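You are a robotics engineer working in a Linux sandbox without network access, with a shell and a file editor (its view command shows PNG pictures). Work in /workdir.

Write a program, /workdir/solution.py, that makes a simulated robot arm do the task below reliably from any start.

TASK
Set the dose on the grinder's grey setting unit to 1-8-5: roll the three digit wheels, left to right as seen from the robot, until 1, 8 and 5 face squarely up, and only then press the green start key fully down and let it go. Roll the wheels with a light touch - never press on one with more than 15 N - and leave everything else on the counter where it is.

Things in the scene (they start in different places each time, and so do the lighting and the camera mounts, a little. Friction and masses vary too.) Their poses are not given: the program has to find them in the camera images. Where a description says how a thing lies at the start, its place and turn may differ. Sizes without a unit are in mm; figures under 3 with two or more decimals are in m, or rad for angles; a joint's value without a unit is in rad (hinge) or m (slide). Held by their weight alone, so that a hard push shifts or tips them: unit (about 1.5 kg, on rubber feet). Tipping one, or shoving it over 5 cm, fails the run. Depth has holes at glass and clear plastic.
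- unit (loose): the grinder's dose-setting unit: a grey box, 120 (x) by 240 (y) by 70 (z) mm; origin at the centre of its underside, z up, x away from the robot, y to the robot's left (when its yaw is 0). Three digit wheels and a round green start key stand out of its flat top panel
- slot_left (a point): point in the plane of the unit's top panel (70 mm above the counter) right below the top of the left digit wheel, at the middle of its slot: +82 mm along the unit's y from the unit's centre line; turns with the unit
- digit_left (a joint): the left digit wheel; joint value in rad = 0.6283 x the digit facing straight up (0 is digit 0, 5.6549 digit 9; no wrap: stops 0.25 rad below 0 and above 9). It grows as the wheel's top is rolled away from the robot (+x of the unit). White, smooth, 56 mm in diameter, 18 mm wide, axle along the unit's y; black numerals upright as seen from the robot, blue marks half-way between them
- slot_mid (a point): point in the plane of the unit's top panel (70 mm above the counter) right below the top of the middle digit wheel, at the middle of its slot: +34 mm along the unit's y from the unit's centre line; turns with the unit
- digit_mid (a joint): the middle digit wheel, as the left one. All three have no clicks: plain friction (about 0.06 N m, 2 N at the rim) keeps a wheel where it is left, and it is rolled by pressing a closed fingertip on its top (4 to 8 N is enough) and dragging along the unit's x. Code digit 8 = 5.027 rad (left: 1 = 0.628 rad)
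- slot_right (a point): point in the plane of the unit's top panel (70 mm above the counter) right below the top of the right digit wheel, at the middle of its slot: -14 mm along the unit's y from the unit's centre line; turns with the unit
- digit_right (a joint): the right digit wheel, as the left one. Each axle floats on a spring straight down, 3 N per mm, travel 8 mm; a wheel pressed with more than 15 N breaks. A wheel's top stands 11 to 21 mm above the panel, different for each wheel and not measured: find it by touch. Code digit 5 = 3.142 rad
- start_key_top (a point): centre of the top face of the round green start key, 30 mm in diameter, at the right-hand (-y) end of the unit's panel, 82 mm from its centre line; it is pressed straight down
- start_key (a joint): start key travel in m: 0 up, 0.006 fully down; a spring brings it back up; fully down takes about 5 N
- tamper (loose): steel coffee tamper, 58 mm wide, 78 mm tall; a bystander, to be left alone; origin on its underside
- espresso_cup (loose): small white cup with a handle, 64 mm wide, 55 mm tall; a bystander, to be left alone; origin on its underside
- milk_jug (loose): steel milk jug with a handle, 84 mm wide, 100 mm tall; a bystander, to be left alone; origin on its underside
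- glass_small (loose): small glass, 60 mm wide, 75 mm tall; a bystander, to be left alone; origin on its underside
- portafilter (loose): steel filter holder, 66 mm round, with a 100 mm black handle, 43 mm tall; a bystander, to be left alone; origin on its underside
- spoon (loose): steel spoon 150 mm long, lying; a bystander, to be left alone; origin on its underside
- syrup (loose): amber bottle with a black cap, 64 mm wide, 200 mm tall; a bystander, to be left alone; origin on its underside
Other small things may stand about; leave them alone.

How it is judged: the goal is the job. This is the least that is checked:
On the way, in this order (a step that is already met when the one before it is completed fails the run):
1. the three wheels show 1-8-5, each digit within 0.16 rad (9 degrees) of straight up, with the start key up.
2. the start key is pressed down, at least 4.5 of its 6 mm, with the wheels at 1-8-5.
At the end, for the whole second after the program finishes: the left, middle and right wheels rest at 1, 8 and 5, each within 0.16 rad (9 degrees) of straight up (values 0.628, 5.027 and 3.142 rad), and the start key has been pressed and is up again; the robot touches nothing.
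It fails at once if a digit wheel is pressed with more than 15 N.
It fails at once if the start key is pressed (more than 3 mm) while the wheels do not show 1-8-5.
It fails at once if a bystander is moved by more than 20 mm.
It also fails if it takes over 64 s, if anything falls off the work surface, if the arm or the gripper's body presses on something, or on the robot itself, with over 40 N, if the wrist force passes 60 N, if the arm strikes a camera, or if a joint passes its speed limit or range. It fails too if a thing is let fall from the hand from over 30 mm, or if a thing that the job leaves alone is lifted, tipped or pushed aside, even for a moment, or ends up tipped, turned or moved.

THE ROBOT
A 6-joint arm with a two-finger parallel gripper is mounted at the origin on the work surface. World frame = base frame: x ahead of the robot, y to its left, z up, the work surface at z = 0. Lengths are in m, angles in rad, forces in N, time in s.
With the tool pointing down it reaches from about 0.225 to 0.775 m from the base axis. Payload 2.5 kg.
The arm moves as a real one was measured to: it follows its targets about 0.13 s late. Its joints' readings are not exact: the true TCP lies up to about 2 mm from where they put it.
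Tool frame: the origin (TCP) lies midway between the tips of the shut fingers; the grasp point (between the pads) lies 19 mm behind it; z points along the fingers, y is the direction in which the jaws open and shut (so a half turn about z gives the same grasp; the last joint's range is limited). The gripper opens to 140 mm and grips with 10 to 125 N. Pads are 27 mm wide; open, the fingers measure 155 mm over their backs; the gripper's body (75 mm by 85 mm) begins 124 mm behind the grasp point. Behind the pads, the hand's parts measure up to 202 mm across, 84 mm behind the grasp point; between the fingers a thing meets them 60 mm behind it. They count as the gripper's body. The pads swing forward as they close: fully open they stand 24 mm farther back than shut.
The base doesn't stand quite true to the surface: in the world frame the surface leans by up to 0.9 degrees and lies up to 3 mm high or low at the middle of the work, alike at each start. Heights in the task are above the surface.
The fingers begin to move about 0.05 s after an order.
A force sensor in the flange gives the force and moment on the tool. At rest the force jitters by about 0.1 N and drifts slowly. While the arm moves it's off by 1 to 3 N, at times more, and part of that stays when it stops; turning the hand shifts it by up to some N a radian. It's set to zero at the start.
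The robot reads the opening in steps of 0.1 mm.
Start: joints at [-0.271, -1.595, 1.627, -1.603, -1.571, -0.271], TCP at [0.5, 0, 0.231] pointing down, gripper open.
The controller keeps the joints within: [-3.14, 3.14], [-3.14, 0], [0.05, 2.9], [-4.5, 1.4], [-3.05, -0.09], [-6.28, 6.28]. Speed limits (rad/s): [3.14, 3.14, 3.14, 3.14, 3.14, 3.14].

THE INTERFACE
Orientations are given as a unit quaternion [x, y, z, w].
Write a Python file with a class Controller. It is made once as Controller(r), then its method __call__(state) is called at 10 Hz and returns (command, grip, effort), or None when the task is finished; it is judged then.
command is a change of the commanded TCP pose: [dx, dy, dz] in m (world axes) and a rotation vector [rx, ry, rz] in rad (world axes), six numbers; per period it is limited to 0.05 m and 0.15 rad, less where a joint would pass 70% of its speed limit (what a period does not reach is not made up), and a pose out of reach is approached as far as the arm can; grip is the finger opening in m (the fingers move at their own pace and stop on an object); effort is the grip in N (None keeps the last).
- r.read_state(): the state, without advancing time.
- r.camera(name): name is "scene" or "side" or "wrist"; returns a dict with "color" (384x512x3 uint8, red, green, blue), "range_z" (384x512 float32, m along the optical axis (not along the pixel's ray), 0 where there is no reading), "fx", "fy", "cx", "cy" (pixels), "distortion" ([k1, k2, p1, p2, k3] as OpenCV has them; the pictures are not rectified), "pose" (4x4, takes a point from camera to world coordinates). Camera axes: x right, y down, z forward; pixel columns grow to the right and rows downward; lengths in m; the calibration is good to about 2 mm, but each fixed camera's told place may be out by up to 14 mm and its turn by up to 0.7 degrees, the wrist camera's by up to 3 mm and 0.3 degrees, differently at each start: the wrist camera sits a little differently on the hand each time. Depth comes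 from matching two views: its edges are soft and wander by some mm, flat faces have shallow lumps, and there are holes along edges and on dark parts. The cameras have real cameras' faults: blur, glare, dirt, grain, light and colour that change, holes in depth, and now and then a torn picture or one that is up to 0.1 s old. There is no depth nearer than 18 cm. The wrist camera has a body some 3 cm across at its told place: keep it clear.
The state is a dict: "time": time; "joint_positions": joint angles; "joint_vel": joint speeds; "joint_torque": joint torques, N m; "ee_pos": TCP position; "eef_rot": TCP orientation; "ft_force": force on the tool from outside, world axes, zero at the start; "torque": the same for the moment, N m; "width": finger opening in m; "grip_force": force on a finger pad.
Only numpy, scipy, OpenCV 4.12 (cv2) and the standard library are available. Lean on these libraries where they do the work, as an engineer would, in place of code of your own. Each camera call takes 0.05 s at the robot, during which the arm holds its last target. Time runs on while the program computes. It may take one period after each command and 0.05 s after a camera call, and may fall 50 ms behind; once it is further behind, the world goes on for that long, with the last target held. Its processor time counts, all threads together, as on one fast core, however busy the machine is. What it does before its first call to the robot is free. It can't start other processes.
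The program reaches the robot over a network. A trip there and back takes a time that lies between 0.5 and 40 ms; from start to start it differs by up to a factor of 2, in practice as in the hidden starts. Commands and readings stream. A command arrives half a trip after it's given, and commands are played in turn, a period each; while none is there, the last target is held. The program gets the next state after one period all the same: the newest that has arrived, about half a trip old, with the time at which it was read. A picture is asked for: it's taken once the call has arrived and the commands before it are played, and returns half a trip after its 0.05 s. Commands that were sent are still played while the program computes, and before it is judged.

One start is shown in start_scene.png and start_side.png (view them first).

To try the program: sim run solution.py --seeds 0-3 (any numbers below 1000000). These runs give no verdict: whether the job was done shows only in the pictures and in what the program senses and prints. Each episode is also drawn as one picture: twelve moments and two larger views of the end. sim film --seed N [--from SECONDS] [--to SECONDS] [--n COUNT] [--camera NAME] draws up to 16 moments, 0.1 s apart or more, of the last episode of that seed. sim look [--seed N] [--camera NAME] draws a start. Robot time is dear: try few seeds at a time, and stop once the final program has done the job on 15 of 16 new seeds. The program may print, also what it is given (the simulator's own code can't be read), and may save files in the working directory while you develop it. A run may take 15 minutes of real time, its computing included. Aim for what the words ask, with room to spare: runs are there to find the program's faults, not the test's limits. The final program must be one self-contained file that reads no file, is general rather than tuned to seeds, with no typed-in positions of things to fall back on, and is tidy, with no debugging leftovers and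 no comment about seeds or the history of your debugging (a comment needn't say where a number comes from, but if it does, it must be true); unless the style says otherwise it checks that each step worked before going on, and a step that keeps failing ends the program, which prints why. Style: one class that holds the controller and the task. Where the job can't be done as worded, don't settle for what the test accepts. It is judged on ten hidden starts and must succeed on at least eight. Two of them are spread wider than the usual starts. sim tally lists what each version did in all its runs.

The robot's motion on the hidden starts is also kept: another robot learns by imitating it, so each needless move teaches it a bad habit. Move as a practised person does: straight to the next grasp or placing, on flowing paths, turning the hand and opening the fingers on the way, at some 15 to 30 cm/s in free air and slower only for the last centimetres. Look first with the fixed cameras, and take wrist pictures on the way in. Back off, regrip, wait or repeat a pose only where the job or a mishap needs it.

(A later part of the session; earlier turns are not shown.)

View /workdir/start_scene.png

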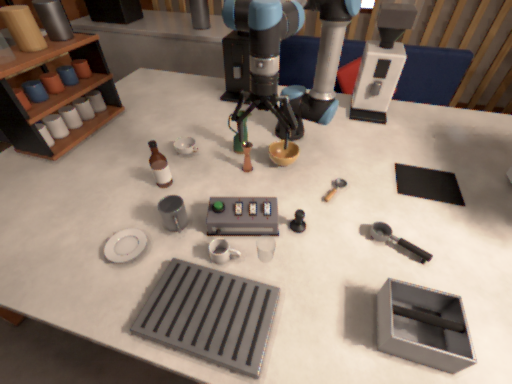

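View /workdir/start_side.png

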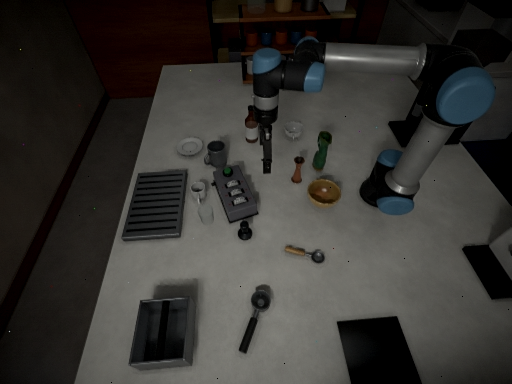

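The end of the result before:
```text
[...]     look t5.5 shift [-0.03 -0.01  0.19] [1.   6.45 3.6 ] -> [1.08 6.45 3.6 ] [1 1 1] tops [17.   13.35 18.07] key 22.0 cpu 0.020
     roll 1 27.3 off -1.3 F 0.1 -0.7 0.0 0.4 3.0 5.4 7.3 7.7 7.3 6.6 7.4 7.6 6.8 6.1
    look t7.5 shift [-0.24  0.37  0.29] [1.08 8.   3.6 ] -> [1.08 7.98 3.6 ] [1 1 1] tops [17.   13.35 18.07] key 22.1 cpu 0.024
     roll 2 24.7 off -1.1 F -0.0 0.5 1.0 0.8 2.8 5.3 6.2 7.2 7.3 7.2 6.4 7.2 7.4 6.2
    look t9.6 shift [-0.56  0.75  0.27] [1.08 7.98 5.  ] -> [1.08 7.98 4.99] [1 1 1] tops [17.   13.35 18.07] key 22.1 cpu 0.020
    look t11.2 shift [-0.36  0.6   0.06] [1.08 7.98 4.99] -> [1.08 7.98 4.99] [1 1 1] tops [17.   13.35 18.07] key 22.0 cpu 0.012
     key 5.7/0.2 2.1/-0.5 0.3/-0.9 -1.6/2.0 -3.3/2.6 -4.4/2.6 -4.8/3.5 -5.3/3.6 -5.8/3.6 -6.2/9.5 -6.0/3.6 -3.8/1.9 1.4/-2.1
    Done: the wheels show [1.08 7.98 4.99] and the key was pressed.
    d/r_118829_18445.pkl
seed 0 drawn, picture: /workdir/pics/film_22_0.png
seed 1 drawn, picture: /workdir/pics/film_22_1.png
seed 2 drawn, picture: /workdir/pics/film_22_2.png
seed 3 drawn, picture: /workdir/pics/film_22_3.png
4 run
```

View /workdir/pics/film_22_1.png

```bash
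cd /workdir; python3 - <<'E'
import pickle,numpy as np,cv2
np.set_printoptions(precision=1,suppress=True,linewidth=200,threshold=99999)
d=pickle.load(open('d/r_118829_18445.pkl','rb'));r=d['rec'];print(np.c_[r[:,0]*10,r[:,1:]])
import glob
rows=[]
for f in sorted(glob.glob('d/r_*')):
    d=pickle.load(open(f,'rb'));p=[x[1]['color'][130:250,130:330] for x in d['pics'] if x[0]=='wrist'][1:6]
    rows.append(np.hstack(p))
cv2.imwrite('pics/a.png',cv2.resize(np.vstack(rows),None,fx=2,fy=2,interpolation=cv2.INTER_CUBIC)[...,::-1])
E
```

View /workdir/pics/a.png

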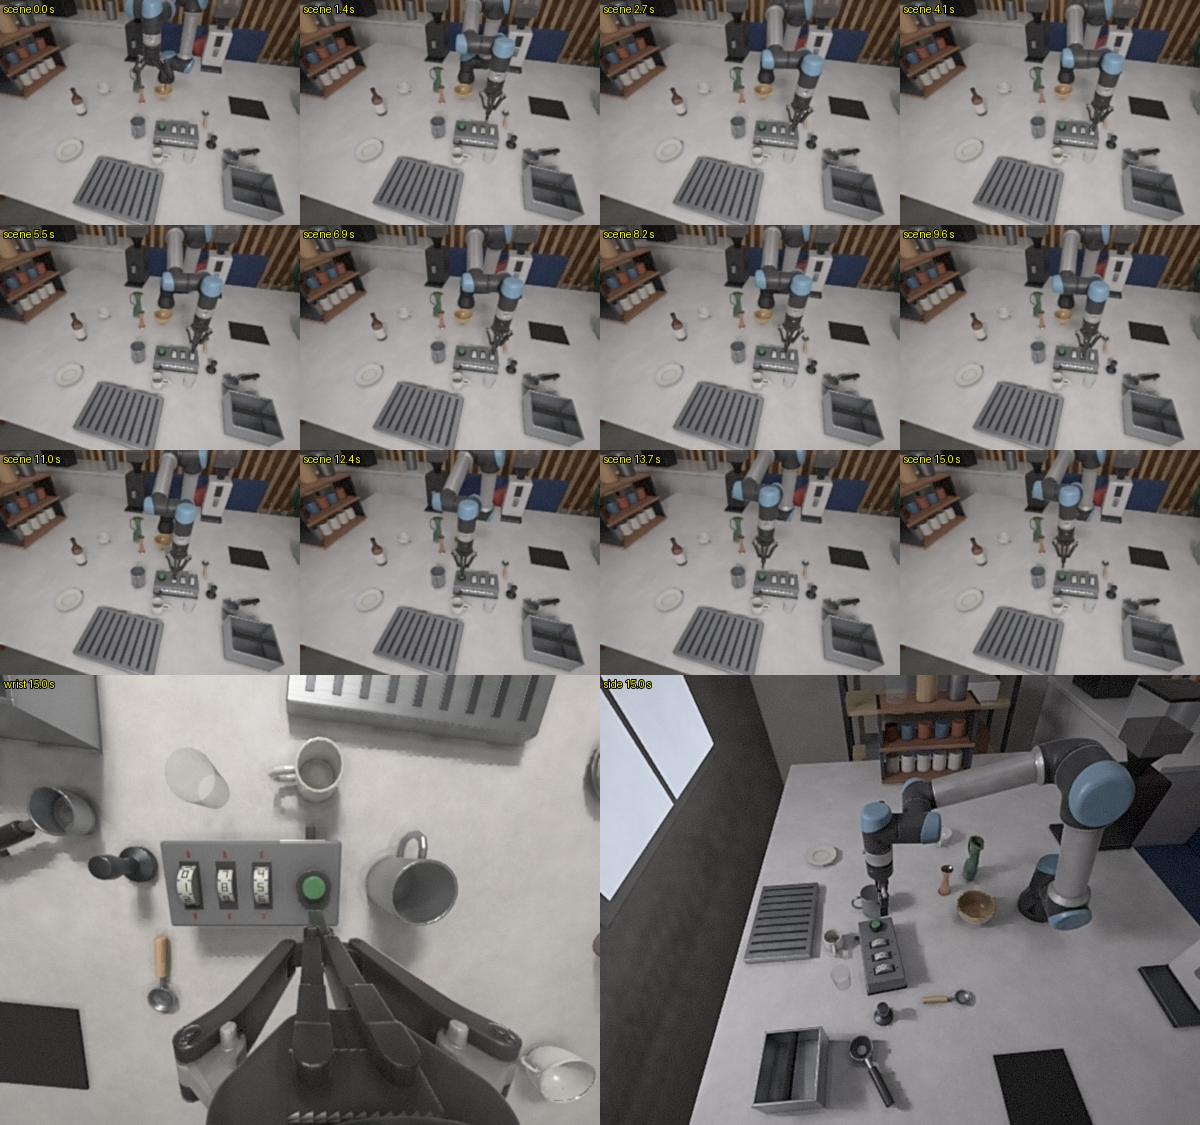

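```text
[[  0.    0.  -44.6  50.  160.1 -45.8  49.5 163.5   0.    0.    0.  140.1]
 [  2.    0.  -41.6  51.2 150.6 -45.5  49.5 163.   -0.2  -0.4   0.8 130.1]
 [  3.    0.  -37.4  52.9 134.7 -44.2  49.9 159.5  -0.6   0.4  -0.6 105.2]
 [  4.    0.  -32.9  54.7 112.2 -41.5  50.9 150.8  -0.4  -0.    0.3  80.2]
 [  5.    0.  -29.1  56.3  87.4 -37.6  52.4 135.8  -1.9  -1.4   1.1  55.1]
 [  6.    0.  -26.9  57.2  68.5 -33.3  54.1 115.   -0.2   1.3   0.9  30.1]
 [  7.    0.  -25.6  57.8  56.1 -29.8  55.7  92.    0.6   0.5  -0.3   5.2]
 [  8.    0.  -25.   58.   50.  -27.5  56.9  72.8  -0.2   0.7  -2.4   0. ]
 [  9.    0.  -16.3  63.2  45.3 -23.7  58.8  58.3   0.4   1.1  -1.8   0. ]
 [ 10.5   0.   -6.   69.9  38.9 -21.7  59.8  49.3  -0.8   0.1  -1.3   0. ]
 [ 11.5   0.    4.9  77.   31.  -16.2  63.1  45.5  -1.2   0.1  -0.3   0. ]
 [ 12.5   0.   11.1  81.1  24.7  -7.1  68.9  39.7  -1.1  -0.    0.4   0. ]
 [ 13.5   0.   12.5  82.   21.    2.5  75.3  32.5  -0.7  -0.1   0.6   0. ]
 [ 14.5   1.   12.5  82.   21.    9.   79.7  26.2   0.5  -0.1  -0.4   0. ]
 [ 15.5   1.   12.5  82.   19.5  11.6  81.5  22.3  -0.4  -0.7  -0.9   0. ]
 [ 16.5   1.   12.5  82.   18.1  12.3  81.9  21.   -1.    0.3  -0.1   0. ]
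 [ 17.5   1.   12.5  82.   16.8  12.5  82.   19.7  -0.8  -0.2   0.2   0. ]
 [ 18.5   1.   12.5  82.   15.4  12.5  82.   18.3  -0.9  -0.3  -0.1   0. ]
 [ 19.5   1.   12.5  82.   14.1  12.5  82.   17.   -0.6  -0.7  -0.1   0. ]
 [ 20.5   1.   12.5  82.   12.8  12.6  82.   15.7  -0.5   0.1   0.    0. ]
 [ 21.5   1.   12.5  82.   12.5  12.6  82.   14.5  -1.6   0.5   3.3   0. ]
 [ 22.5   1.   11.3  82.   12.3  12.7  81.9  13.5  -2.1   1.2   5.6  -0. ]
 [ 23.5   1.    7.8  82.   12.3  12.5  81.8  13.1  -1.1   1.    7.   -0. ]
 [ 24.5   1.    2.8  82.   12.3  11.7  81.8  13.1   2.2   0.9   6.9  -0. ]
 [ 25.5   1.   -2.8  82.   12.4   8.7  81.9  13.1   1.9   1.2   7.3  -0. ]
 [ 26.5   1.   -7.8  82.   12.2   4.1  81.9  13.1   2.8   1.6   6.   -0. ]
 [ 27.5   1.  -11.3  82.   12.2  -1.1  81.9  13.1   2.4   1.4   6.4  -0. ]
 [ 28.5   1.  -12.5  82.   12.3  -6.   81.9  13.    2.7   1.    7.2  -0. ]
 [ 29.5   1.  -12.5  82.   14.1  -9.5  81.9  13.    1.7   1.7   6.4  -0. ]
 [ 30.5   1.  -12.5  82.   18.1 -11.2  81.9  13.3   2.    1.1   5.9  -0. ]
 [ 31.5   0.   -9.   82.   23.  -11.9  82.   14.8   2.    0.5   1.8   0. ]
 [ 32.5   0.    2.4  82.   24.6 -11.9  82.1  17.8  -0.6  -0.3  -1.4  -0. ]
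 [ 33.5   0.   11.1  82.   20.9  -8.   82.   21.8  -1.8  -0.   -0.9  -0. ]
 [ 34.5   0.   12.5  82.   17.1   0.8  81.8  23.5  -1.2   0.4   0.1  -0. ]
 [ 35.5   1.   12.5  82.   17.1   8.5  81.9  21.2  -0.2   1.2   0.3  -0. ]
 [ 36.5   1.   12.5  82.   15.6  11.5  82.   18.2  -0.6  -0.3  -0.7  -0. ]
 [ 37.5   1.   12.5  82.   14.1  12.3  82.   17.   -0.7   0.8  -0.5  -0. ]
 [ 38.5   1.   12.5  82.   12.9  12.5  82.   15.8  -1.1   0.3  -0.1  -0. ]
 [ 39.5   1.   12.5  82.   12.6  12.6  82.   14.5  -1.1   0.7   3.1  -0. ]
 [ 40.5   1.   11.3  82.   12.6  12.6  81.9  13.6  -2.3   1.2   5.9  -0. ]
 [ 41.5   1.    7.8  82.   12.5  12.5  81.9  13.2  -1.1   1.    6.7  -0. ]
 [ 42.5   1.    2.8  82.   12.6  11.7  81.8  13.3   2.4   1.4   6.7  -0. ]
 [ 43.5   1.   -2.8  82.   12.4   8.7  81.9  13.2   1.5   1.    6.1  -0. ]
 [ 44.5   1.   -7.8  82.   12.6   4.1  81.9  13.2   1.8   1.5   7.1  -0. ]
 [ 45.5   1.  -11.3  82.   12.5  -1.1  81.9  13.2   2.4   1.8   6.6  -0. ]
 [ 46.5   1.  -12.5  82.   12.5  -6.   81.9  13.3   2.2   2.    6.4  -0. ]
 [ 47.5   1.  -12.5  82.   14.4  -9.5  81.9  13.2   2.1   1.4   6.3  -0. ]
 [ 48.5   1.  -12.5  82.   18.4 -11.3  81.9  13.5   1.8   2.    5.3  -0. ]
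 [ 49.5   0.  -12.7  76.8  22.7 -11.9  82.   15.    1.1   1.1   1.3  -0. ]
 [ 50.5   0.  -13.   63.2  24.6 -12.5  81.2  18.   -0.1   0.3  -1.4  -0. ]
 [ 51.5   0.  -13.4  46.   22.9 -12.6  76.   21.7  -0.2   1.2  -0.6  -0. ]
 [ 52.5   0.  -13.6  35.8  18.  -12.7  64.2  23.6  -0.5  -0.2   0.2  -0. ]
 [ 53.5   0.  -13.7  34.   13.7 -13.   49.5  22.5   0.5  -0.4   0.1   0. ]
 [ 54.5   2.  -13.7  34.   13.7 -13.5  39.2  18.6   0.2  -1.    0.2   0. ]
 [ 56.1   2.  -13.7  34.   12.2 -13.8  34.5  14.1  -0.    0.1  -0.5  -0. ]
 [ 57.1   2.  -13.7  34.   10.7 -13.7  34.1  13.5   0.1   0.5   0.2  -0. ]
 [ 58.1   2.  -13.7  34.    9.6 -13.7  34.   12.4  -0.1   0.    0.5  -0. ]
 [ 59.1   2.  -13.7  34.    9.3 -13.6  33.9  11.1  -1.5   1.    3.2  -0. ]
 [ 60.1   2.  -12.3  34.    9.2 -13.6  33.9  10.2  -2.2   1.4   5.6  -0. ]
 [ 61.1   2.   -8.5  34.    9.3 -13.3  33.9   9.8  -2.8   1.8   7.4  -0. ]
 [ 62.1   2.   -3.   34.    9.3 -11.9  33.9   9.7  -3.3   1.4   7.9  -0. ]
 [ 63.1   2.    3.   34.    9.3  -8.5  33.9   9.7  -3.2   2.4   7.5  -0. ]
 [ 64.1   2.    8.5  34.    9.2  -3.6  33.9   9.8  -2.2   2.3   6.7  -0. ]
 [ 65.1   2.   12.3  34.    9.2   2.1  33.9   9.7  -3.2   1.7   7.6  -0. ]
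 [ 66.1   2.   13.7  34.    9.3   7.4  33.9   9.7  -2.3   2.    7.8  -0. ]
 [ 67.1   2.   13.7  34.   11.1  11.3  33.9   9.7  -2.6   2.    7.   -0. ]
 [ 68.1   2.   13.7  34.   15.1  13.1  33.9  10.   -2.2   1.7   6.3  -0. ]
 [ 69.1   0.   12.3  31.4  20.1  13.5  34.   11.5  -2.2   0.5   1.8  -0. ]
 [ 70.1   0.    7.3  22.2  24.2  13.4  33.6  14.8  -0.1   0.   -1.   -0. ]
 [ 71.1   0.   -0.4   8.   25.9  11.8  30.6  19.2   0.5   0.8  -0.8  -0. ]
 [ 72.1   0.   -7.2  -4.6  24.8   7.5  22.4  23.2   0.8   1.5  -0.4  -0. ]
 [ 73.1   0.  -11.3 -12.2  21.9   0.9  10.1  25.1  -1.   -0.1  -1.1  -0. ]
 [ 74.1   0.  -12.3 -14.   18.8  -5.5  -1.8  24.5  -0.3   0.1  -1.   -0. ]
 [ 75.1   3.  -12.3 -14.   18.8  -9.9  -9.8  22.2  -0.   -0.7  -1.   -0. ]
 [ 76.6   3.  -12.3 -14.   17.3 -12.2 -13.6  19.2  -0.4  -0.1  -0.5  -0. ]
 [ 77.6   3.  -12.3 -14.   16.1 -12.3 -14.   18.6  -0.3   0.3  -0.   -0. ]
 [ 78.6   3.  -12.3 -14.   14.9 -12.3 -14.   17.5  -0.5   0.2  -0.2  -0. ]
 [ 79.6   3.  -12.3 -14.   14.4 -12.3 -14.   16.3  -0.8   0.3   1.7  -0. ]
 [ 80.6   3.  -11.1 -14.   14.3 -12.3 -14.1  15.4  -1.3   0.7   4.3  -0. ]
 [ 81.6   3.   -7.7 -14.   14.2 -12.1 -14.1  14.9  -2.9   1.3   5.2  -0. ]
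 [ 82.6   3.   -2.7 -14.   14.2 -10.8 -14.1  14.7  -3.6   2.3   6.2  -0. ]
 [ 83.6   3.    2.7 -14.   14.2  -7.8 -14.1  14.6  -3.    1.5   6.2  -0. ]
 [ 84.6   3.    7.7 -14.   14.1  -3.3 -14.1  14.6  -3.4   1.8   6.2  -0. ]
 [ 85.6   3.   11.1 -14.   14.    1.9 -14.1  14.6  -2.3   1.6   5.3  -0. ]
 [ 86.6   3.   12.3 -14.   14.    6.7 -14.1  14.6  -2.6   2.3   6.2  -0. ]
 [ 87.6   3.   12.3 -14.   16.   10.2 -14.1  14.5  -2.6   2.3   6.4  -0. ]
 [ 88.6   3.   12.3 -14.   19.9  11.8 -14.1  14.7  -2.5   1.3   5.1  -0. ]
 [ 89.6   0.   11.6 -18.3  25.   12.1 -14.   16.3  -1.8   0.5   0.9  -0. ]
 [ 90.6   0.    9.2 -31.2  28.7  12.1 -14.7  19.6  -0.    1.3  -1.2  -0. ]
 [ 91.6   0.    5.7 -50.8  30.1  11.5 -19.3  24.1  -0.    1.1  -0.4  -0. ]
 [ 92.6   0.    2.5 -68.3  29.    9.5 -30.8  27.8  -0.7   1.7  -0.2  -0. ]
 [ 93.6   0.    0.5 -79.   26.2   6.5 -47.9  29.4  -1.    0.7   0.5  -0. ]
 [ 94.6   0.   -0.  -82.   22.9   3.4 -64.5  28.8  -1.   -0.6   0.1   0. ]
 [ 95.6   5.    0.  -82.   20.9   1.2 -75.7  26.5  -0.7  -1.7   0.7   0. ]
 [ 97.1   5.   -0.  -82.   18.9   0.  -81.4  23.   -0.8  -0.1  -0.1  -0. ]
 [ 98.1   5.    0.  -82.   16.9  -0.  -81.9  21.2  -0.5   0.2  -0.4  -0. ]
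 [ 99.1   5.    0.  -82.   15.9   0.  -82.   19.3  -1.1   0.9   2.5  -0. ]
 [100.1   5.    0.  -82.   15.9  -0.  -82.   17.6  -1.4   1.1   3.   -0. ]
 [101.1   5.    0.  -82.   15.1   0.  -82.   16.5  -1.4   1.8   3.1  -0. ]
 [102.1   5.   -0.  -82.   14.7   0.  -82.   16.1  -1.9   1.7   4.   -0. ]
 [103.1   5.   -0.  -82.   14.2   0.  -82.   15.6  -2.4   1.4   4.1  -0. ]
 [104.1   5.    0.  -82.   13.7   0.  -82.   15.1  -2.2   1.7   4.1  -0. ]
 [105.1   5.   -0.  -82.   16.7   0.1 -82.   14.7  -4.    3.2  10.   -0. ]
 [106.1   5.   -0.2 -82.   22.   -0.  -82.   14.9  -2.6   2.2   4.1  -0. ]
 [107.1   5.   -2.  -82.   32.7  -0.  -82.   17.   -0.9   1.    2.4  -0. ]
 [108.1   5.   -9.  -82.   47.   -0.4 -81.9  22.3  -0.4   0.7  -1.6  -0. ]
 [109.1   5.  -19.5 -82.   56.1  -2.8 -81.9  31.8  -0.1   0.   -0.9  -0. ]
 [110.1   5.  -27.1 -82.   59.9  -8.7 -82.1  44.1   1.2   0.1  -0.6  -0. ]
 [111.1   5.  -30.  -82.   60.9 -17.5 -82.2  53.6  -0.6   0.2  -0.1  -0. ]
 [112.1   5.  -30.  -82.   60.9 -24.8 -82.2  58.6  -0.2   0.2   0.1  -0. ]]
```

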